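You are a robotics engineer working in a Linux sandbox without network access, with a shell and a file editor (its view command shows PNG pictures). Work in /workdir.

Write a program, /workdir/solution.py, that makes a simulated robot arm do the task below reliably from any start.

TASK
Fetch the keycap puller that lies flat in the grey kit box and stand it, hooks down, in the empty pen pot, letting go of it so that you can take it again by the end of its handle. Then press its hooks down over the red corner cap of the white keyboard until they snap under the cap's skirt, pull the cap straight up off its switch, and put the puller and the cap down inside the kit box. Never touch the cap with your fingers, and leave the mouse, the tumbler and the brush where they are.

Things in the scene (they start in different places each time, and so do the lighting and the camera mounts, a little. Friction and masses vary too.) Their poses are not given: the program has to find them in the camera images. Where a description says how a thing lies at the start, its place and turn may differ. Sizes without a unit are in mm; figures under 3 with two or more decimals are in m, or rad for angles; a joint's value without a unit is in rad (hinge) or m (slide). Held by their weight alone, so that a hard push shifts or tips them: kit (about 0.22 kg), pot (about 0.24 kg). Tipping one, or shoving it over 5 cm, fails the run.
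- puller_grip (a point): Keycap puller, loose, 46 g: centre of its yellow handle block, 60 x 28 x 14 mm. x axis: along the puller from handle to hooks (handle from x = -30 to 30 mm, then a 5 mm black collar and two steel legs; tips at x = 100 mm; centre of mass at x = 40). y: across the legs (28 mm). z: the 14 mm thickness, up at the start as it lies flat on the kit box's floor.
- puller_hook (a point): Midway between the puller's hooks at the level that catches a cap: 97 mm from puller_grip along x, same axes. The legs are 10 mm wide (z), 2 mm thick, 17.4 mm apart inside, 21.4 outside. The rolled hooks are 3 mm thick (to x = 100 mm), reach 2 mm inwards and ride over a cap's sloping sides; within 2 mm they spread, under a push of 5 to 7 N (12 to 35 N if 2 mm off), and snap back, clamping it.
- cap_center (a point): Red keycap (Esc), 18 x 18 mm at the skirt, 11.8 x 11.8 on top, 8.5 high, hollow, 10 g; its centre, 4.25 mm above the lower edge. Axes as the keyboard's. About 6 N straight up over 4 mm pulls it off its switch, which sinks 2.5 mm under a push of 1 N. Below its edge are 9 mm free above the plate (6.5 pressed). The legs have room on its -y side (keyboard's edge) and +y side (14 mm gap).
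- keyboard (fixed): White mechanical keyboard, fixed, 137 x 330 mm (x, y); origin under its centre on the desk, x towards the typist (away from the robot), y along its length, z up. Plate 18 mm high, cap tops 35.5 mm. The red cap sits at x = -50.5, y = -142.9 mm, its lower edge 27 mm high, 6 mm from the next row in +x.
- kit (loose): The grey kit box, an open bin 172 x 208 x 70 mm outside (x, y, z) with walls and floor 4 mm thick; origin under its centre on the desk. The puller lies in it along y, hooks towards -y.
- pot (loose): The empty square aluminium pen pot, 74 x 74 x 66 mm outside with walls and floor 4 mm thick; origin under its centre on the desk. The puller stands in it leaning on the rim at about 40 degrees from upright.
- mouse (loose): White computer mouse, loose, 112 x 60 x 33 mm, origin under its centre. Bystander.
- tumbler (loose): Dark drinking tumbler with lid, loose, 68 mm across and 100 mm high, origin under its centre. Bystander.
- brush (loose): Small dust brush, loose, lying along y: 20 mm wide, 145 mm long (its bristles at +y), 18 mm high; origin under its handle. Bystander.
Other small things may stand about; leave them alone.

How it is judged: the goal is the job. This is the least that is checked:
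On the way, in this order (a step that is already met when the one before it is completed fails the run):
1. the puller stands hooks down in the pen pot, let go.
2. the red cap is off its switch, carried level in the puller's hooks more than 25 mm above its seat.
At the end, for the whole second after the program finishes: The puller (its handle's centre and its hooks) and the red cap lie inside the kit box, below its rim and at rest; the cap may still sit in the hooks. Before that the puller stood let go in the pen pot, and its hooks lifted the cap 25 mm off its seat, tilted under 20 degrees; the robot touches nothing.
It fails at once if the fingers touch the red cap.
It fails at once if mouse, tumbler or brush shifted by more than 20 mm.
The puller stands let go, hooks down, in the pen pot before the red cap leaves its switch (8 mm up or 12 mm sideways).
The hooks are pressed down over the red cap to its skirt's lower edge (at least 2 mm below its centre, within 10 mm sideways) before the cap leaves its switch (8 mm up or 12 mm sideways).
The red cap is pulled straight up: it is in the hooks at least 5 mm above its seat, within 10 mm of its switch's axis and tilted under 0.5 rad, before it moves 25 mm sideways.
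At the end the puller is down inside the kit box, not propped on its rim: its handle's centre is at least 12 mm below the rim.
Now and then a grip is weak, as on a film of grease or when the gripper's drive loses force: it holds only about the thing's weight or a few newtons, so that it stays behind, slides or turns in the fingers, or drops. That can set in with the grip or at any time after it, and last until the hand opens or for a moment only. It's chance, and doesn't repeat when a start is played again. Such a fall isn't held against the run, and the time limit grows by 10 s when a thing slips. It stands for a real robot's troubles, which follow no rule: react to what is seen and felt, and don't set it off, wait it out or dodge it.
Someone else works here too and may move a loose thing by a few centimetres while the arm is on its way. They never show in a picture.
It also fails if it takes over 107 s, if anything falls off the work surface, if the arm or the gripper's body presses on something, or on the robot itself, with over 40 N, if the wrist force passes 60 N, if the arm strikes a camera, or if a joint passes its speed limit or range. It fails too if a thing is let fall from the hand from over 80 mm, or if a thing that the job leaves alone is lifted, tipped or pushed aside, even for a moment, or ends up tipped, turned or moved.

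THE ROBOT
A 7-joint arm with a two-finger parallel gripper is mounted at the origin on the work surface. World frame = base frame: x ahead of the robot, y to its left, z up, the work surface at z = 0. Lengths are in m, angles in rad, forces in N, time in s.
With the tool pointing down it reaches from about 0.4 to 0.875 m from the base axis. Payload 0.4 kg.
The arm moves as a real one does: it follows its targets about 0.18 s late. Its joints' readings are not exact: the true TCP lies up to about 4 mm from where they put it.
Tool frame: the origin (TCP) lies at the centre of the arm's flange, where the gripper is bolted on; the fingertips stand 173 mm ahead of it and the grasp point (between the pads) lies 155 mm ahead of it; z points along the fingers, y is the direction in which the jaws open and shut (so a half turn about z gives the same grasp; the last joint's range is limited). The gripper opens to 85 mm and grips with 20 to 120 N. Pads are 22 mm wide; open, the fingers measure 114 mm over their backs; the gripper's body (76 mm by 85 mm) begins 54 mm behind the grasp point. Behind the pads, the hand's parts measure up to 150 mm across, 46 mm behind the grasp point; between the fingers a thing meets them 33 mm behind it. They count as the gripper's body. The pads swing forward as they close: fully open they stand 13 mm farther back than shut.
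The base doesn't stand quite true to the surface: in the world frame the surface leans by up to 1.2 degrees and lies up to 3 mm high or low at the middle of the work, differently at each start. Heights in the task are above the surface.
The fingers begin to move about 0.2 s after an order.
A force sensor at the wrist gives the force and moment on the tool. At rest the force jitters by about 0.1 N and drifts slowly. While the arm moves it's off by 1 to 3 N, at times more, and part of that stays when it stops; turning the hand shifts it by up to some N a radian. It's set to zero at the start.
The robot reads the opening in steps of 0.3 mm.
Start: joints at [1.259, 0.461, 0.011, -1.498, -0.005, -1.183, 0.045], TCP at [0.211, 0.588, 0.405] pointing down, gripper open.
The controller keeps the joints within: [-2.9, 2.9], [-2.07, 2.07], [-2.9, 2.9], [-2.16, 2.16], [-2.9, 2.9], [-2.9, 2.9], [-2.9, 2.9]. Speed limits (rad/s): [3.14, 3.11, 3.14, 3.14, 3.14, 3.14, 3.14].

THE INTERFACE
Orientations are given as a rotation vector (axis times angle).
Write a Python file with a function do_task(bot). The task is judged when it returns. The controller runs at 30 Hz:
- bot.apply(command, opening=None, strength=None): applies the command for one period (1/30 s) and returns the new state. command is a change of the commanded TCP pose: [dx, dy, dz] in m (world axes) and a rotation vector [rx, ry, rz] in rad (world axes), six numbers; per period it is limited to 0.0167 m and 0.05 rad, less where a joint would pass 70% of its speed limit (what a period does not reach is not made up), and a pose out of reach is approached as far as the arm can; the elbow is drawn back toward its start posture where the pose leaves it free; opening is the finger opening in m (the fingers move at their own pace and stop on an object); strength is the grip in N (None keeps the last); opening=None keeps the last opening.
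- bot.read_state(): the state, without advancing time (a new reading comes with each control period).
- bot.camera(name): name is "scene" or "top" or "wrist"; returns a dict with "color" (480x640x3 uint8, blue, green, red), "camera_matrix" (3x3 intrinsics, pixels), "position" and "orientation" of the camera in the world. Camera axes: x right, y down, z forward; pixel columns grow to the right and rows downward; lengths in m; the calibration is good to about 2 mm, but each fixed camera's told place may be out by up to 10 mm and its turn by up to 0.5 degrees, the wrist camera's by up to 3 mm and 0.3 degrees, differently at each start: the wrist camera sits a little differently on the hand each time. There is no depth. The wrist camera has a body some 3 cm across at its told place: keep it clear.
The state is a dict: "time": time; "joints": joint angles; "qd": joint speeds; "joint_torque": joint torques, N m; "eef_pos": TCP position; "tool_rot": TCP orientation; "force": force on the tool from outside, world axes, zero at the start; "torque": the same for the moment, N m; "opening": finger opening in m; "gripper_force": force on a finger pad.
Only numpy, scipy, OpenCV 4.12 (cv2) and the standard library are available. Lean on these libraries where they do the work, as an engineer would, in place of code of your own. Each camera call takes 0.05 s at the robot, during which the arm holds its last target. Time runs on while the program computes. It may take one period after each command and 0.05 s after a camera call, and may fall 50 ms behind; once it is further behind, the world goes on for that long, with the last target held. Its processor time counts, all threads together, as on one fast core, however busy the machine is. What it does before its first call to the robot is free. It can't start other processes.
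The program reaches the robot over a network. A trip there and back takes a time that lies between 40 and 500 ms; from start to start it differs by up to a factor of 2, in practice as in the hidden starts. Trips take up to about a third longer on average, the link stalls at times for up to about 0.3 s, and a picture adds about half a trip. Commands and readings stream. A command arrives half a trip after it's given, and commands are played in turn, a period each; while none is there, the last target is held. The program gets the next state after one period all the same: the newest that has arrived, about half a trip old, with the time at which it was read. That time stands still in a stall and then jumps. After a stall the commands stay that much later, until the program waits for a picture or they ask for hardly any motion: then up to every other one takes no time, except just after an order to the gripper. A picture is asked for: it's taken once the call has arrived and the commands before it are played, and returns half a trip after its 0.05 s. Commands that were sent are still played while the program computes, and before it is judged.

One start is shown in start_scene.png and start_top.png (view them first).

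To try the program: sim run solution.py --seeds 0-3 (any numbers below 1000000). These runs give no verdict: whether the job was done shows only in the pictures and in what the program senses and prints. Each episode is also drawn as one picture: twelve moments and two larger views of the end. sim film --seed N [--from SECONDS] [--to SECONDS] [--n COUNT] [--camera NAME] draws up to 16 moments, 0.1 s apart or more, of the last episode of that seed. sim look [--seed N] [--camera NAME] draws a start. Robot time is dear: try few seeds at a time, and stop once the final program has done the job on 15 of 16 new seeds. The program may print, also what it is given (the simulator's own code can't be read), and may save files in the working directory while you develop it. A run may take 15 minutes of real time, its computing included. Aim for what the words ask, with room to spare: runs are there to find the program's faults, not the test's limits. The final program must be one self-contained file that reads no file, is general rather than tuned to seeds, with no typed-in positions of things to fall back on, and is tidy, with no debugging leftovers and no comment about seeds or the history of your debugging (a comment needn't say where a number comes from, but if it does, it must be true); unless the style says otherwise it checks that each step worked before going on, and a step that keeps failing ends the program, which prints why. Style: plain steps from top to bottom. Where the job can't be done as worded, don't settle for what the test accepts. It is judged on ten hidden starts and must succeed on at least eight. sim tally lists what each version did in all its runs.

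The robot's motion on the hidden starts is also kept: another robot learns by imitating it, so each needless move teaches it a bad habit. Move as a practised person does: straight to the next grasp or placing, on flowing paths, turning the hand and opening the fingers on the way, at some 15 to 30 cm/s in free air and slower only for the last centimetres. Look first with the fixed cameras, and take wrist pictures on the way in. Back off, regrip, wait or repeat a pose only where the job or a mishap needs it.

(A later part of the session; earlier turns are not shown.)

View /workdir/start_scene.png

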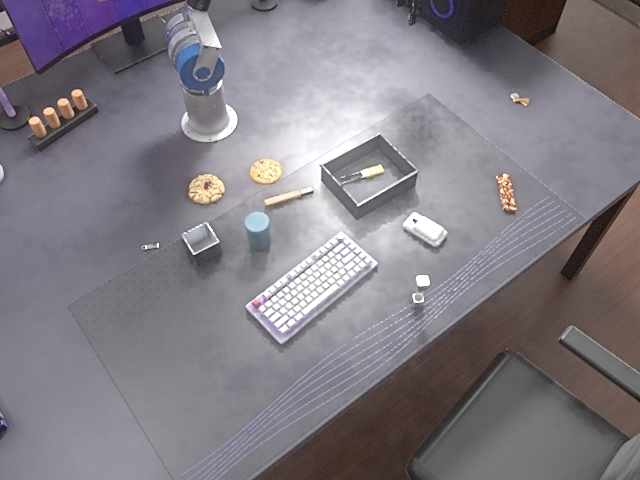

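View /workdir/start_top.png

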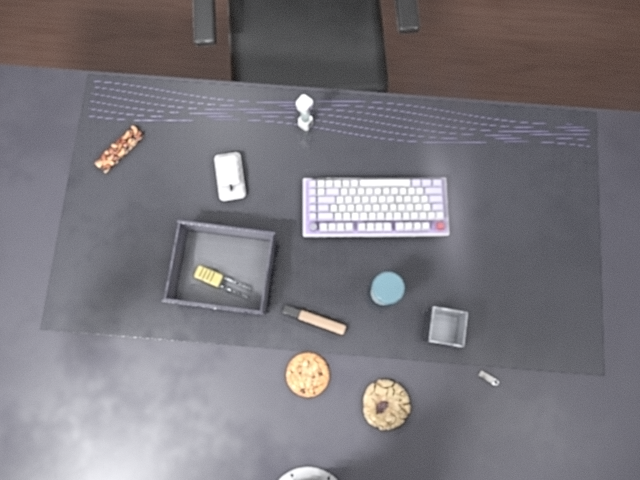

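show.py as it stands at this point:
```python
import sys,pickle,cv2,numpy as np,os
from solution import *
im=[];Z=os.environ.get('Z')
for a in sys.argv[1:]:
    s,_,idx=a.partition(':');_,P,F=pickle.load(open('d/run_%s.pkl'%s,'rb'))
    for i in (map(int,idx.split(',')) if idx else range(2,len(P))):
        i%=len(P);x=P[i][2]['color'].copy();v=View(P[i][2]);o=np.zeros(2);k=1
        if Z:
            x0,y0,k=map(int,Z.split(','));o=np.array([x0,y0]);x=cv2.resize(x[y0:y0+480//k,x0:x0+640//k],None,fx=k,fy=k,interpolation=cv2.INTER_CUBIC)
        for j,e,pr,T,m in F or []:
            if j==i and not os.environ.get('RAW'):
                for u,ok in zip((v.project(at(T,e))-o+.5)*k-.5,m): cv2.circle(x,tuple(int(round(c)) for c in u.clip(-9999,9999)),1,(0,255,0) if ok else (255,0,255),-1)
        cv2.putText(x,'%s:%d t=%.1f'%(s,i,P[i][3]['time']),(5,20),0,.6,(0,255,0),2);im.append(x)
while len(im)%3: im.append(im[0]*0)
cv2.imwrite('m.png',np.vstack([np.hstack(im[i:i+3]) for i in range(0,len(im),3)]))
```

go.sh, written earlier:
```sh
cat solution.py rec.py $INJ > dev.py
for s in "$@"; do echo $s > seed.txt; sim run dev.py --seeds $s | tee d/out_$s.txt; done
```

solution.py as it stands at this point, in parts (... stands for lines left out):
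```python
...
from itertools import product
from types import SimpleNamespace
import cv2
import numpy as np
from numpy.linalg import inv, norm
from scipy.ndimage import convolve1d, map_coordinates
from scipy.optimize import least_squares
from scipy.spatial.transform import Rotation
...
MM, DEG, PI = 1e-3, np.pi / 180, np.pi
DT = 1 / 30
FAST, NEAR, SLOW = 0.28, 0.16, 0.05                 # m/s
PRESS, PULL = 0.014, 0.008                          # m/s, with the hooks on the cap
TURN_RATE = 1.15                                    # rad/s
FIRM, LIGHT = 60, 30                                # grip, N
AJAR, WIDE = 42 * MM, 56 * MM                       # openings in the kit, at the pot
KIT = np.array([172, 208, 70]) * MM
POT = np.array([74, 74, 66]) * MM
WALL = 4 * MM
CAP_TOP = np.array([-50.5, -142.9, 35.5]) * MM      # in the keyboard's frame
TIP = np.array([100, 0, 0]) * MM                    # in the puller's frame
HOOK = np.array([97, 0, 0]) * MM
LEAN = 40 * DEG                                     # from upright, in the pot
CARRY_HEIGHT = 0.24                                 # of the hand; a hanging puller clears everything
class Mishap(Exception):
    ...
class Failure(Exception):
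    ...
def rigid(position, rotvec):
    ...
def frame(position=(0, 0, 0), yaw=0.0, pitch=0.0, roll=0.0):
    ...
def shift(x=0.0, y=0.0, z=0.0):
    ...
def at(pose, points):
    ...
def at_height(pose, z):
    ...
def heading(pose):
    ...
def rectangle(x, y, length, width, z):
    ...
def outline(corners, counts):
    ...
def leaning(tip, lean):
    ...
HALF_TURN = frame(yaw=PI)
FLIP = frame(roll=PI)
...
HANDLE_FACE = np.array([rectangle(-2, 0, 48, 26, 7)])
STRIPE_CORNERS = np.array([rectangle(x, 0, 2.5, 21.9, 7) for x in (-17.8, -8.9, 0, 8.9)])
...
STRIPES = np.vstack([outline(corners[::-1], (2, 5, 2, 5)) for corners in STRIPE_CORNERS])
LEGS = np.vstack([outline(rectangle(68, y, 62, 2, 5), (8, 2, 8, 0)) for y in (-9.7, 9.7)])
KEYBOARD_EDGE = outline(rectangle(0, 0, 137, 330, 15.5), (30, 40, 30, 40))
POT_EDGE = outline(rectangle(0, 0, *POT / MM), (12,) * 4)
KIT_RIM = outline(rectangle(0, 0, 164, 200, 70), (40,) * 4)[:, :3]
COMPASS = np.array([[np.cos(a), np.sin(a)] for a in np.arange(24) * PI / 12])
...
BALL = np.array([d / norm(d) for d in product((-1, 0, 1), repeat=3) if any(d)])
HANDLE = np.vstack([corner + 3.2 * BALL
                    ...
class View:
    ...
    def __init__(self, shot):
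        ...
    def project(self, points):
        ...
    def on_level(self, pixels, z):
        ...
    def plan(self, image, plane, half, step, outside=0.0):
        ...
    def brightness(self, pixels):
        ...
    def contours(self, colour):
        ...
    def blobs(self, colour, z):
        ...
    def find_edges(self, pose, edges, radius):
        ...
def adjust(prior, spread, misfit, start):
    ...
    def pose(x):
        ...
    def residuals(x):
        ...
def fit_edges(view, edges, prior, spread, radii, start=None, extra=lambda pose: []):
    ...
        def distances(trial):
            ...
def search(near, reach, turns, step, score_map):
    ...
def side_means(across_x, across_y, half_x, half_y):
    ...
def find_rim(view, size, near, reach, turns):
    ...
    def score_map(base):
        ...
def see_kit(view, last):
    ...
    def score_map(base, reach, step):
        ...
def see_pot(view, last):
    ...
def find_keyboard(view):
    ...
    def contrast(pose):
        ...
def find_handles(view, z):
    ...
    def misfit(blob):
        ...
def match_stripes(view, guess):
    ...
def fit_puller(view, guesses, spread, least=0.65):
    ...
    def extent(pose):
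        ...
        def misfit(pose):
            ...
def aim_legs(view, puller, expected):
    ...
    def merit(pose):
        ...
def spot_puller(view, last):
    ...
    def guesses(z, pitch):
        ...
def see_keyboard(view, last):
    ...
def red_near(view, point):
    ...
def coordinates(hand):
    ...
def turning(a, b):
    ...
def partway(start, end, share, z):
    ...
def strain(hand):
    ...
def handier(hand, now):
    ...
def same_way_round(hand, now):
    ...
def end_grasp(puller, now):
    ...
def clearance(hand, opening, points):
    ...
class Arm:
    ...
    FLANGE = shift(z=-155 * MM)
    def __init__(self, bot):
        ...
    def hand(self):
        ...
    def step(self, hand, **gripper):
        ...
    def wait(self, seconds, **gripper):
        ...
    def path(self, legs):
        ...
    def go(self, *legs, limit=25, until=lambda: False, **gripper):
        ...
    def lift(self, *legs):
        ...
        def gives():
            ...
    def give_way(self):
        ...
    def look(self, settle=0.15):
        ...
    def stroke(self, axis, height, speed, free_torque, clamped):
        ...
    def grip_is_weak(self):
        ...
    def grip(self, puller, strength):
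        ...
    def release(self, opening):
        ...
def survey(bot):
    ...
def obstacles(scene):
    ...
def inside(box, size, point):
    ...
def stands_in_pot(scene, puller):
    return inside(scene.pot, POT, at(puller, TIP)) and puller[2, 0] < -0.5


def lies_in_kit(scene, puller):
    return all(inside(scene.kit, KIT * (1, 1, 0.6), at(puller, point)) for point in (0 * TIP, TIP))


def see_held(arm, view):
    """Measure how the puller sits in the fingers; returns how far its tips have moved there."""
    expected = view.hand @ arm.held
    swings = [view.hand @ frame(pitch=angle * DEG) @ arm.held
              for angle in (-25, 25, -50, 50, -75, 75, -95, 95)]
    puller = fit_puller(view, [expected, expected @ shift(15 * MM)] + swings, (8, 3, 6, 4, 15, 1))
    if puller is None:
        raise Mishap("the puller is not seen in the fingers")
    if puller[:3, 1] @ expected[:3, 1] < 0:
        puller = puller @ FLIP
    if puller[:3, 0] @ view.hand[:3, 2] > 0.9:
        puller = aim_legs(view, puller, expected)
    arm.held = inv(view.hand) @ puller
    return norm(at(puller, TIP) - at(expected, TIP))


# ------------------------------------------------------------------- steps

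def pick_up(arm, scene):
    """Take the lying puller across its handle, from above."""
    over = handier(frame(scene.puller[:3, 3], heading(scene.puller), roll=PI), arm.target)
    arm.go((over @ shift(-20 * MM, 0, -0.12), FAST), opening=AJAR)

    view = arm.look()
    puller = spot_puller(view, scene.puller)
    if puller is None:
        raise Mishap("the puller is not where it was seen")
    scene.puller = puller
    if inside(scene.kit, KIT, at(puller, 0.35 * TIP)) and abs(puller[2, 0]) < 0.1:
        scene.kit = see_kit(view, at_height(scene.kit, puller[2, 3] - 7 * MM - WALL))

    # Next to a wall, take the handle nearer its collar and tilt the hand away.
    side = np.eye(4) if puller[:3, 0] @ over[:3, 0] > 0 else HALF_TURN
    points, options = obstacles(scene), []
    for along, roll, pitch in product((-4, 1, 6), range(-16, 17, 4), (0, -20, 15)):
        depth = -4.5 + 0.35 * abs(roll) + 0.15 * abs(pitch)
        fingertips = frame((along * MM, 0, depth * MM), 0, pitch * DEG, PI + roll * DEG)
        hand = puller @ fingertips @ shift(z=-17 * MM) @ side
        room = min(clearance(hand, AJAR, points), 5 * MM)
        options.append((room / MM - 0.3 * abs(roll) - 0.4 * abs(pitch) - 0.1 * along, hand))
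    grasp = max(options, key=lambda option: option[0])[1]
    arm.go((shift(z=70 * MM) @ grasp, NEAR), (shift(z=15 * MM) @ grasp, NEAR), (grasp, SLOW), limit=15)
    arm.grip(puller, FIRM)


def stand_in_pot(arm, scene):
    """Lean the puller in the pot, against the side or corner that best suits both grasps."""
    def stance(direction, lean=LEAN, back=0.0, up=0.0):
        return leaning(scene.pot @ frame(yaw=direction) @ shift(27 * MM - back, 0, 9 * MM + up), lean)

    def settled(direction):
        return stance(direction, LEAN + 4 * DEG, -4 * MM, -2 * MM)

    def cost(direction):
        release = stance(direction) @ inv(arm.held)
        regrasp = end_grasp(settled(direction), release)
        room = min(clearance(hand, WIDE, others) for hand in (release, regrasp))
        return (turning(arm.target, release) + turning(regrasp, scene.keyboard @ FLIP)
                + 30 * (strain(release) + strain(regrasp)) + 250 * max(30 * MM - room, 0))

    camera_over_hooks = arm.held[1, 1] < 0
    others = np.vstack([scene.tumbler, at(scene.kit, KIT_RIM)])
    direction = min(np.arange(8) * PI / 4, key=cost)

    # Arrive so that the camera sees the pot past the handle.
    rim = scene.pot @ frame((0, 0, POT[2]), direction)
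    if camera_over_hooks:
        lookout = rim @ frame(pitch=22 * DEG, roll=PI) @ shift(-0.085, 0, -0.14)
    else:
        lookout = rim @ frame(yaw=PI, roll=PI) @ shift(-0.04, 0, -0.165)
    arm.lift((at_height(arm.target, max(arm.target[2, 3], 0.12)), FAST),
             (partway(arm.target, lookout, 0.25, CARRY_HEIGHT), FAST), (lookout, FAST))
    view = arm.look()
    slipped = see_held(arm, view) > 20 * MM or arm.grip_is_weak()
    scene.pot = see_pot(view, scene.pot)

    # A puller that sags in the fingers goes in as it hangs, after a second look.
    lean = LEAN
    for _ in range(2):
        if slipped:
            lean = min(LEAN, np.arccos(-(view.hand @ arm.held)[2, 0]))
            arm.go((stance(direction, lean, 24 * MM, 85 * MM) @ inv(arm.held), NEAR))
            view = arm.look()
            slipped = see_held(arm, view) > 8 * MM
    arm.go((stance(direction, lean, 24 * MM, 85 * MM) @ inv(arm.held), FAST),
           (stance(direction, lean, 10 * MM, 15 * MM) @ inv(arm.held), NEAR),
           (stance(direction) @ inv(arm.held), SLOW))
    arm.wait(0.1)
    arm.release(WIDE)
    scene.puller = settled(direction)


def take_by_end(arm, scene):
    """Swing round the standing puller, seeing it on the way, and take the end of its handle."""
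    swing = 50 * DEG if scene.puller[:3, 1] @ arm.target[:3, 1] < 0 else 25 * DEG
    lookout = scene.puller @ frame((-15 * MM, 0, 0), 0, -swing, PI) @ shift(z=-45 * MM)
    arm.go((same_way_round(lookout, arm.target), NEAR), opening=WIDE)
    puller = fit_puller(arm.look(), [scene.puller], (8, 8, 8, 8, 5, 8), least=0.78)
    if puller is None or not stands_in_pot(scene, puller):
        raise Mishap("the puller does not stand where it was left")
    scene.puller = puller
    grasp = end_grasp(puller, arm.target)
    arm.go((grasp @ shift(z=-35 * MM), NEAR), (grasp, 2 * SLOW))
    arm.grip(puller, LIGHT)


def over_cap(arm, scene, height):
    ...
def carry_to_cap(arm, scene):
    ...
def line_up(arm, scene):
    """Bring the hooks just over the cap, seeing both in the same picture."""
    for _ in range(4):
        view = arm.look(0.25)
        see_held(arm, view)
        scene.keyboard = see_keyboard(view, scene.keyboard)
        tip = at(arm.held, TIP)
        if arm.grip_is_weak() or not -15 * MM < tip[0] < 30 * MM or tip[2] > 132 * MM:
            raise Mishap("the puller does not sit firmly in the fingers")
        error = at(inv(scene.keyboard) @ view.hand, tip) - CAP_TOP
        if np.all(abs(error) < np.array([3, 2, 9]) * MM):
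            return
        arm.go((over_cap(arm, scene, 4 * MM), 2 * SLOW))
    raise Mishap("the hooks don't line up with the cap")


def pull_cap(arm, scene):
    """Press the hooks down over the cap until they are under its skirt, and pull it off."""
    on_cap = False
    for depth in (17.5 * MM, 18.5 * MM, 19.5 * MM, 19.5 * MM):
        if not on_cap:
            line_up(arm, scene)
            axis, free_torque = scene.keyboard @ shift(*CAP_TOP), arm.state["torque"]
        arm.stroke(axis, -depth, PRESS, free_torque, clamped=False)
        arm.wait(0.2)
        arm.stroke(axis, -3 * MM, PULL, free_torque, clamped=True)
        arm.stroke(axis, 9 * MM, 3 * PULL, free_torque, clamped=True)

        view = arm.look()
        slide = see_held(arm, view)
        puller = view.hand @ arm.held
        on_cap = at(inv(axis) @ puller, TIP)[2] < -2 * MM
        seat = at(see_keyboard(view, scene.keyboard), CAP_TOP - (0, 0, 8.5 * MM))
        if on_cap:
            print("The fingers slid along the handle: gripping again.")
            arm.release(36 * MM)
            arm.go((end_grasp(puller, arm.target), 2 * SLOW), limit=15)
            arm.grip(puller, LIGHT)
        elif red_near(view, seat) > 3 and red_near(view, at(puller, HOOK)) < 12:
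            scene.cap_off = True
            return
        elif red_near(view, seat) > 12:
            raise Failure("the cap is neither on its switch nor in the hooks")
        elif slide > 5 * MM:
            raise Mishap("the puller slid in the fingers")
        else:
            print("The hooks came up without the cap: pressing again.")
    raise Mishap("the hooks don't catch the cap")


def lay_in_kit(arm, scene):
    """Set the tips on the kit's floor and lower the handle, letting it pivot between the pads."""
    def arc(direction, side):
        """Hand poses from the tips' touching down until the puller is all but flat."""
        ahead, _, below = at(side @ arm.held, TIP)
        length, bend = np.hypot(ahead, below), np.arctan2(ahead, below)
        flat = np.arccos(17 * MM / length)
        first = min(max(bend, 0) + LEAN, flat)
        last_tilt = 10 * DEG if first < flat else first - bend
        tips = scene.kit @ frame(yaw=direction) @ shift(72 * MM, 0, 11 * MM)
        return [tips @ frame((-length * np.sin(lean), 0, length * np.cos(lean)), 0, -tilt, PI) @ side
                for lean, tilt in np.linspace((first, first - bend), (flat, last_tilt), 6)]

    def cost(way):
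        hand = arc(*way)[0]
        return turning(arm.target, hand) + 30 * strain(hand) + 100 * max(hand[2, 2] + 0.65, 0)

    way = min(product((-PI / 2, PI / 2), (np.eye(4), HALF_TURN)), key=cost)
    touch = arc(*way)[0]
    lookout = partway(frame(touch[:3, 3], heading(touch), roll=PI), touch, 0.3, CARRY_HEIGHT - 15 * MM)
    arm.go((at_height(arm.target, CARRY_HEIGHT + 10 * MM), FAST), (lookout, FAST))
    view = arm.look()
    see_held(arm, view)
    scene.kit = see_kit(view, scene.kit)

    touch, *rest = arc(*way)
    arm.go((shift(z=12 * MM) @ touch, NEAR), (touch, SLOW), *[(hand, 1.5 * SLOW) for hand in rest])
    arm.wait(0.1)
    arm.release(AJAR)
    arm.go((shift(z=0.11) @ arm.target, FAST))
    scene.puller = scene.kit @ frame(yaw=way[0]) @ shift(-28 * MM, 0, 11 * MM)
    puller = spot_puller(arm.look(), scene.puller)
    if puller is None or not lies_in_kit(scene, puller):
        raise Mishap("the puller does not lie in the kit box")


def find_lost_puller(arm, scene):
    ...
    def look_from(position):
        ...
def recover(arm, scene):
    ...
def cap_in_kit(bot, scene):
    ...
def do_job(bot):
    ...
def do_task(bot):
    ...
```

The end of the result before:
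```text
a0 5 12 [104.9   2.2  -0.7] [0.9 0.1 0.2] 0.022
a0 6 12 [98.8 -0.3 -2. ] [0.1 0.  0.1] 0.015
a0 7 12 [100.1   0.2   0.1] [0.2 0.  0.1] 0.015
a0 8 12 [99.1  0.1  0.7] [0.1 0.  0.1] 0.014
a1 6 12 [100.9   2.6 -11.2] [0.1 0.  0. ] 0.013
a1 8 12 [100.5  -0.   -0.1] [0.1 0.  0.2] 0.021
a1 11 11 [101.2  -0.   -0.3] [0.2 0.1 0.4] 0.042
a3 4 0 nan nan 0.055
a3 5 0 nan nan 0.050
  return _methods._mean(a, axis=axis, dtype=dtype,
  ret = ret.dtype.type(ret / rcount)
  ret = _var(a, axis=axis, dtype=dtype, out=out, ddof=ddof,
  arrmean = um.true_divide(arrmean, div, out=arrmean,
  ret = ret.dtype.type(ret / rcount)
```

```bash
cd /workdir; python3 - <<'E'
s=open('solution.py').read()
def rep(a,b):
    global s
    assert s.count(a)==1,a
    s=s.replace(a,b)
a=s.index('def see_held');b=s.index('# ------------------------------------------------------------------- steps')
s=s[:a]+'''def see_held(arm, view):
    """Measure how the puller sits in the fingers: how far its tips have moved there, or None."""
    expected = view.hand @ arm.held
    swings = [view.hand @ frame(pitch=angle * DEG) @ arm.held
              for angle in (-22, 22, -44, 44, -66, 66, -88, 88)]
    puller = fit_puller(view, [expected, expected @ shift(15 * MM)] + swings, (8, 3, 6, 4, 15, 1))
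    if puller is None:
        return None
    if puller[:3, 1] @ expected[:3, 1] < 0:
        puller = puller @ FLIP
    if puller[:3, 0] @ view.hand[:3, 2] > 0.9:
        puller = aim_legs(view, puller, expected)
    arm.held = inv(view.hand) @ puller
    return norm(at(puller, TIP) - at(expected, TIP))


def despite_glare(arm, view, see):
    """see(view); if that finds nothing, the same with the hand tipped a little."""
    found = see(view)
    if found is None:
        arm.go((arm.target @ frame(pitch=14 * DEG, roll=6 * DEG), NEAR))
        found = see(arm.look())
    return found


'''+s[b:]
rep("    puller = spot_puller(view, scene.puller)\n","    puller = despite_glare(arm, view, lambda view: spot_puller(view, scene.puller))\n")
a=s.index('    slipped = see_held(arm, view) > 20');b=s.index('    arm.go((stance(direction, lean, 24 * MM, 85 * MM) @ inv(arm.held), FAST)')
s=s[:a]+'''    scene.pot = see_pot(view, scene.pot)
    sag = despite_glare(arm, view, lambda view: see_held(arm, view))
    if sag is None:
        raise Mishap("the puller is not seen in the fingers")

    # A puller that sags in the fingers goes in as it hangs, after a second look.
    lean = LEAN
    if sag > 20 * MM or arm.grip_is_weak():
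        for _ in range(2):
            lean = min(LEAN, np.arccos(-(arm.target @ arm.held)[2, 0]))
            arm.go((stance(direction, lean, 24 * MM, 95 * MM) @ inv(arm.held), NEAR))
            if (see_held(arm, arm.look()) or 0) < 8 * MM:
                break
'''+s[b:]
rep("    puller = fit_puller(arm.look(), [scene.puller], (8, 8, 8, 8, 5, 8), least=0.78)\n","""    puller = despite_glare(arm, arm.look(),
                           lambda view: fit_puller(view, [scene.puller], (8, 8, 8, 8, 5, 8), least=0.78))
""")
rep('''        view = arm.look(0.25)
        see_held(arm, view)
''','''        view = arm.look(0.25)
        if see_held(arm, view) is None:
            raise Mishap("the puller is not seen in the fingers")
''')
rep("elif slide > 5 * MM:","elif slide is None or slide > 5 * MM:")
rep("    puller = spot_puller(arm.look(), scene.puller)\n","    puller = despite_glare(arm, arm.look(), lambda view: spot_puller(view, scene.puller))\n")
open('solution.py','w').write(s)
E
bash go.sh 3 4 8; python3 show.py 3:2,4,7 4:2,4,7 8:2,4,7
```

View /workdir/m.png

```text
seed 3: ran (32.91 s, 0.59 s of it while the program computed)
  peaks (forces smoothed over 0.04 s; joint_speed as a share of its limit): {'wrist_N': 14.73, 'joint_speed': 0.44}; upsets: ['pot was moved 25 mm at 7.8 s']
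  printed:
      3.4 #2 puller [570.7 256.4  13.5] [46.8 -0.2  0.1] m 0.75 0.50
      3.4 #2 puller [576.6 262.8  12.6] [47.9  0.4 -0. ] m 1.00 0.66
      3.4 #2 puller [570.8 256.5  13.8] [-132.6    0.4   -0.1] m 1.00 0.90
      3.5 #2 box 0.36 [550.4 228.6   2.8] [0. 0. 0.] moved [4. 6.]
      3.5 #2 box 0.36 [548.4 227.6   2.8] [0.5 0.  0. ] moved [-2. -1.]
      8.8 #3 box 1.00 [ 426.6 -240.9    0. ] [-6.  0.  0.] moved [-10.  23.]
      8.8 #3 pot [ 425.8 -240.1   -6.8] [-7. -0.  0.] m 1.00 1.00
      8.8 #3 puller [ 442.1 -218.4  216. ] [82.7 -0.3  2.1] m 0.93 0.66
      8.8 #3 held tip [-104.8    1.9   15. ] centre [-4.8 -0.6 15.6]
     12.5 #4 puller [ 421.3 -276.8   75.5] [79.4 46.4 -4.7] m 0.95 0.77
     18.2 #5 puller [ 555.3 -304.8  166.4] [-50.7  87.7 -51.1] m 1.00 0.80
     18.2 #5 held tip [ 12.6   2.9 116.9] centre [ 3.2 -0.2 17.4]
     18.2 #5 kbd [ 603.1 -158.6   -0.9] [ 1.3 -0.1  0.4] m 0.98 0.80
     19.5 #6 puller [ 550.8 -303.4  142.8] [179.2  70.5 178.5] m 0.38 0.29
     19.5 #6 puller [ 556.4 -303.4  139.3] [148.3  89.5 147.1] m 1.00 0.85
     19.5 #6 held tip [ 11.7   2.9 116.4] centre [ 3.3 -0.2 16.8]
     19.5 #6 kbd [ 603.1 -158.5   -1. ] [ 1.4 -0.4  0.1] m 1.00 0.80
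     24.1 #7 puller [ 549.6 -303.3  150.2] [-178.6   59.8  177. ] m 0.39 0.47
     24.1 #7 puller [ 556.7 -303.4  142.7] [107.8  89.7 106.4] m 1.00 0.84
     24.1 #7 held tip [ 12.4   2.9 116.1] centre [ 3.5 -0.2 16.5]
     24.1 #7 kbd [ 603.  -158.3   -0.5] [ 1.4 -1.1  0.5] m 0.98 0.76
     24.1 #7 red 10.1
     24.1 #7 red 2.6
     27.1 #8 puller [547.9 223.  212. ] [80.6 71.7 -8.7] m 0.89 0.75
     27.1 #8 held tip [ 13.7   2.9 117.1] centre [ 3.3 -0.  17.7]
     27.2 #8 box 0.40 [548.4 227.6   2.8] [0.5 0.  0. ] moved [0. 0.]
     27.2 #8 box 0.41 [549.4 226.6   2.8] [0.5 0.  0. ] moved [ 1. -1.]
     31.2 #9 puller [548.6 197.6  15.1] [-88.7  -0.8   0.1] m 0.75 0.54
     31.2 #9 puller [548.9 188.7  12.8] [-88.7   0.7  -0.1] m 1.00 0.64
     31.3 #9 puller [548.7 197.4  13.4] [91.4  1.1  0. ] m 1.00 1.00
    Done: the puller and the red cap lie in the kit box.
    qmin [-1.02  0.28 -0.89 -2.08 -0.55 -1.4  -1.96] qmax [ 1.26  0.97  0.41 -1.44  0.67 -0.41  2.18]
seed 3 drawn, picture: /workdir/pics/film_28_3.png
seed 4: ran (32.12 s, 0.59 s of it while the program computed)
  peaks (forces smoothed over 0.04 s; joint_speed as a share of its limit): {'wrist_N': 22.18, 'joint_speed': 0.46}
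  printed:
      3.3 #2 puller [467.9 211.4  13.6] [70.   3.1  0.2] m 1.00 1.00
      3.3 #2 box 0.37 [498.4 252.7   2.6] [0. 0. 0.] moved [6. 2.]
      3.3 #2 box 0.32 [499.4 251.7   2.6] [-1.  0.  0.] moved [ 1. -1.]
      9.1 #3 box 0.72 [ 591.7 -409.8    0. ] [3. 0. 0.] moved [ 6. -8.]
      9.1 #3 pot [ 592.4 -410.2    1.7] [ 3.8 -0.  -0.1] m 0.94 0.94
      9.1 #3 puller [ 563.8 -422.2  212.1] [ 47.8  21.7 -11.7] m 1.00 0.95
      9.1 #3 held tip [104.5  -0.8  17. ] centre [ 4.5 -0.9 17.3]
     12.9 #4 puller [ 569.7 -435.8   84.1] [50.8 46.6  4. ] m 0.91 0.79
     17.5 #5 puller [ 556.7 -258.6  173.6] [175.4  60.3 178.6] m 0.25 0.30
     17.6 #5 puller [ 564.  -260.1  165.9] [-62.   88.8 -56.4] m 1.00 0.91
     17.6 #5 held tip [  7.    0.9 119.3] centre [-0.9 -0.5 19.6]
     17.6 #5 kbd [ 643.5 -130.2   -0.2] [-7.1  0.3 -0.3] m 0.96 0.79
     18.8 #6 puller [ 569.9 -264.1  148.4] [173.2  58.9 177.5] m 0.46 0.41
     18.8 #6 puller [ 576.6 -265.2  140.3] [-137.2   89.5 -130.3] m 0.96 0.76
     18.8 #6 held tip [  7.2   1.  119.1] centre [-0.8 -0.6 19.4]
     18.8 #6 kbd [ 643.7 -130.1    0.8] [-7.2  0.2  0.2] m 0.93 0.69
     23.3 #7 puller [ 570.7 -264.2  152.5] [172.8  59.1 177.2] m 0.45 0.45
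     23.4 #7 puller [ 577.3 -265.5  144.1] [-75.7  89.6 -68.9] m 0.98 0.86
     23.4 #7 held tip [  7.7   1.  119.4] centre [-0.9 -0.5 19.7]
     23.4 #7 kbd [ 643.5 -130.3   -0. ] [-7.1  0.8 -0.1] m 0.98 0.73
     23.4 #7 red 8.5
     23.4 #7 red 2.0
     26.4 #8 puller [504.4 252.9 224.1] [-92.5  76.5  -2.9] m 0.91 0.70
     26.4 #8 held tip [  7.4   1.1 107.7] centre [ 4.1 -2.7  7.8]
     26.4 #8 box 0.41 [501.3 245.7   2.6] [-1.  0.  0.] moved [ 2. -6.]
     26.4 #8 box 0.41 [501.3 246.7   2.6] [-0.5  0.   0. ] moved [0. 1.]
     30.4 #9 puller [503.6 264.9  20.9] [90.3 -5.1 -0.1] m 0.70 0.45
     30.5 #9 puller [503.2 273.8  14.7] [90.3  0.1  0.1] m 1.00 0.64
     30.5 #9 puller [503.2 265.3  14.2] [-89.9   2.2  -0. ] m 1.00 0.95
    Done: the puller and the red cap lie in the kit box.
    qmin [-1.11  0.29 -0.27 -1.93 -0.51 -1.59 -1.87] qmax [ 1.26  1.16  0.36 -0.96  0.45 -0.82  2.5 ]
seed 4 drawn, picture: /workdir/pics/film_29_4.png
seed 8: ran (20.22 s, 3.08 s of it while the program computed)
  peaks (forces smoothed over 0.04 s; joint_speed as a share of its limit): {'wrist_N': 19.94, 'joint_speed': 0.3}
  printed:
      3.0 #2 puller [549.7 432.3  16.7] [55.9 -0.9 -0.1] m 0.64 0.43
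      3.1 #2 puller [554.4 438.3  11. ] [55.5  1.8 -0.1] m 0.95 0.60
      3.1 #2 puller [549.5 431.7  14.7] [-125.4   -1.    -0.3] m 0.95 0.86
      3.1 #2 box 0.36 [513.  402.8   3.7] [-6.  0.  0.] moved [3. 6.]
      3.1 #2 box 0.35 [512.9 401.8   3.7] [-5.5  0.   0. ] moved [-0. -1.]
    The grip is weak: gripping again.
    Mishap: the fingers did not close on the handle.
      8.1 #3 puller [563.5 403.9  11.3] [21.2  0.2 -0.2] m 0.20 0.14
      8.2 #3 puller [564.2 423.3  11.1] [28.3  0.  -0.1] m 0.39 0.27
      8.2 #3 puller [564.6 399.2  -4.9] [-149.5   -0.3   -0.4] m 0.25 0.32
      8.3 #3 puller [556.2 420.6  17.5] [-151.1   -1.8   -0.2] m 0.43 0.43
      8.3 #3 puller [561.2 399.5  13.9] [-137.1    4.9   -4.5] m 0.25 0.24
      8.3 #3 puller [561.6 418.8  14.5] [-126.8  -10.   -20.9] m 0.25 0.22
      8.3 #3 puller [563.4 405.5  17.2] [ 29.7  -2.8 -13.7] m 0.45 0.32
      8.4 #3 puller [564.6 421.2  16.9] [ 27.4  11.9 -35.8] m 0.48 0.34
      8.4 #3 puller [566.5 398.2   5.1] [-149.2    7.6   40.4] m 0.41 0.49
      8.5 #3 puller [562.3 406.9  13.3] [-150.6    1.7   23.4] m 0.27 0.42
      8.5 #3 puller [563.5 408.   23.2] [ 32.3  -4.2 -11.1] m 0.38 0.28
      8.6 #3 puller [563.7 420.7  13.2] [ 25.9  18.1 -30.7] m 0.36 0.26
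      8.6 #3 puller [563.2 406.2  19.1] [-150.6   -0.    11.5] m 0.48 0.50
      8.6 #3 puller [559.4 418.3  14.8] [-152.7    0.8   32.7] m 0.27 0.26
      8.6 #3 puller [566.1 422.2  70.6] [ 18.6  54.7 -23.1] m 0.27 0.25
      8.7 #3 puller [551.6 429.3  92.4] [27.6 42.9 -5. ] m 0.25 0.25
      8.7 #3 puller [565.5 415.7  62.3] [-141.9   35.9   -5. ] m 0.20 0.37
      8.8 #3 puller [547.  418.4  80.8] [-137.7   64.     0.2] m 0.38 0.34
      8.8 #3 puller [565.6 404.4  16.4] [36.3 25.6 -6.4] m 0.16 0.15
      8.8 #3 puller [564.3 425.5  29.8] [ 34.6  20.9 -35.1] m 0.34 0.25
      8.8 #3 puller [561.5 407.4  21.1] [-144.7   20.1  -18.3] m 0.30 0.48
      8.9 #3 puller [560.4 419.6  21.3] [-152.6    2.9   34.6] m 0.25 0.24
      8.9 #3 puller [563.1 407.   21. ] [29.  -1.7 -9.9] m 0.46 0.34
      9.0 #3 puller [563.2 424.1   6.8] [29.2 -0.9  7.1] m 0.48 0.35
      9.0 #3 puller [564.5 402.6  15.9] [-143.6  -21.6   -0.5] m 0.20 0.22
      9.0 #3 puller [581.  401.7  31.4] [-150.5  -37.4   -4.4] m 0.21 0.21
     10.4 #6 puller [563.1 407.7  18.4] [27.1  0.4 -0.1] m 0.27 0.20
     10.5 #6 puller [588.1 398.9   8.7] [35.1  0.3  0.1] m 0.30 0.18
     10.5 #6 puller [562.5 408.6  17.7] [-152.7    0.1    0. ] m 0.29 0.33
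     10.6 #6 puller [580.9 396.2  24.4] [-150.4   -0.5   -0.2] m 0.25 0.27
     10.6 #6 puller [563.6 404.8   9.8] [-139.1    7.4   -8.8] m 0.18 0.20
     10.7 #6 puller [556.3 415.2  17.1] [-126.9    1.7   19.5] m 0.21 0.21
     10.7 #6 puller [563.4 403.4  -0.3] [24.6  3.7 -6.7] m 0.27 0.20
     10.8 #6 puller [584.  398.6  22. ] [27.3 38.4  5.4] m 0.36 0.24
     10.8 #6 puller [564.3 402.9   5.3] [-153.9   -4.3   29.2] m 0.32 0.34
     10.8 #6 puller [580.3 397.1  27. ] [-150.9   -8.3   -7.7] m 0.29 0.29
     10.8 #6 puller [563.3 406.7  17.5] [40.  -7.2 -5.3] m 0.20 0.18
     10.9 #6 puller [548.  398.8  35. ] [ 30.5  -6.7 -13.8] m 0.38 0.28
     10.9 #6 puller [562.5 404.5   9.7] [-140.1   -3.6   -0.9] m 0.21 0.22
     11.0 #6 puller [574.8 397.2  40.9] [-149.5    7.1  -17.1] m 0.30 0.29
     11.0 #6 puller [565.8 408.9  46.6] [42.2 48.  -7. ] m 0.29 0.29
     11.0 #6 puller [546.1 399.8  43.8] [30.5 42.   0. ] m 0.38 0.30
     11.0 #6 puller [564.1 406.8  55.7] [-132.3   35.9    1.5] m 0.23 0.28
     11.0 #6 puller [545.7 400.5  57.3] [-147.2   62.4   -7.2] m 0.36 0.34
     11.0 #6 puller [563.2 405.5   8.5] [39.1 18.4 -4.4] m 0.27 0.22
     11.0 #6 puller [548.3 404.1  50.7] [28.4 -2.5 19. ] m 0.30 0.23
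     11.0 #6 puller [562.7 406.7  27.1] [-150.5   29.5   16.9] m 0.27 0.27
     11.2 #6 puller [579.7 398.   35.9] [-152.9   -3.9   -5.8] m 0.27 0.33
     11.2 #6 puller [563.4 409.2  31.9] [ 28.6 -29.6   0.7] m 0.32 0.24
     11.3 #6 puller [548.7 398.8  36.7] [ 30.  -14.3 -17. ] m 0.39 0.30
     11.3 #6 puller [562.  405.2  17.2] [-143.2  -16.8   -2.6] m 0.23 0.21
     11.4 #6 puller [576.8 396.6  35.7] [-151.1  -33.4  -10.7] m 0.36 0.28
     15.8 #8 puller [564.8 406.8  11.3] [39.9 -0.3 -0. ] m 0.27 0.20
     15.8 #8 puller [555.2 395.3  16.1] [28.7 -0.4  0. ] m 0.23 0.20
     15.8 #8 puller [564.3 403.4  11.9] [-139.4   -0.1   -0.1] m 0.14 0.16
     15.9 #8 puller [577.5 392.4  18.6] [-150.9    0.4   -0.3] m 0.34 0.32
     15.9 #8 puller [563.9 403.3  13.9] [-138.7    1.1   -2.9] m 0.21 0.24
     16.0 #8 puller [560.7 413.2  10.7] [-129.2    3.9   23.2] m 0.25 0.25
     16.0 #8 puller [562.7 402.2 -10.3] [20.9  5.9 -1.3] m 0.30 0.23
     16.0 #8 puller [541.9 392.  -13.8] [ 28.3 -10.7   6.8] m 0.30 0.30
     16.0 #8 puller [564.5 403.4   6. ] [-154.1   -5.2   19.9] m 0.27 0.30
     16.1 #8 puller [578.6 394.7  15.1] [-149.    11.5  -12. ] m 0.41 0.34
     16.1 #8 puller [564.9 408.2  13.1] [39.6 -8.  -1.2] m 0.21 0.21
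     16.2 #8 puller [549.6 399.   46.2] [ 31.2 -20.3 -17.1] m 0.29 0.24
     16.2 #8 puller [564.1 403.3  17.4] [-138.6  -13.    -2.5] m 0.23 0.23
     16.2 #8 puller [549.8 398.7  55.2] [-151.3    4.2   31.7] m 0.34 0.30
     16.2 #8 puller [566.7 408.5  55. ] [ 37.   48.  -25.9] m 0.25 0.22
     16.3 #8 puller [554.  408.4  62.6] [30.8 14.8 19.5] m 0.34 0.24
     16.3 #8 puller [562.8 408.8  67.2] [-130.2   40.6   -4.3] m 0.18 0.21
     16.4 #8 puller [544.  400.8  53.1] [-143.8   61.7   10. ] m 0.38 0.38
     16.4 #8 puller [564.2 405.2  15.5] [38.  17.1 -7.7] m 0.25 0.21
     16.4 #8 puller [547.  397.3  27.1] [ 29.5 -12.5 -11. ] m 0.36 0.27
     16.4 #8 puller [561.8 404.6  31. ] [-135.    21.3   -3.8] m 0.27 0.27
     16.5 #8 puller [576.1 396.3  43.6] [-152.9    2.9   -6.8] m 0.36 0.37
     16.5 #8 puller [564.2 405.8  10.6] [28.9 -4.3 -4.8] m 0.32 0.24
     16.6 #8 puller [540.7 392.   26.6] [ 28.5 -19.4  -6.2] m 0.32 0.29
     16.6 #8 puller [565.1 405.4  29.9] [-143.1  -26.1   11.1] m 0.25 0.21
     16.6 #8 puller [572.5 396.3  43.1] [-152.1  -32.7  -18.1] m 0.29 0.32
    Giving up: the puller can't be found.
    qmin [ 0.61  0.43 -0.14 -1.58 -0.17 -1.18 -0.6 ] qmax [ 1.26  0.85  0.13 -1.33  0.03 -0.83  0.08]
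seed 8 drawn, picture: /workdir/pics/film_30_8.png
```

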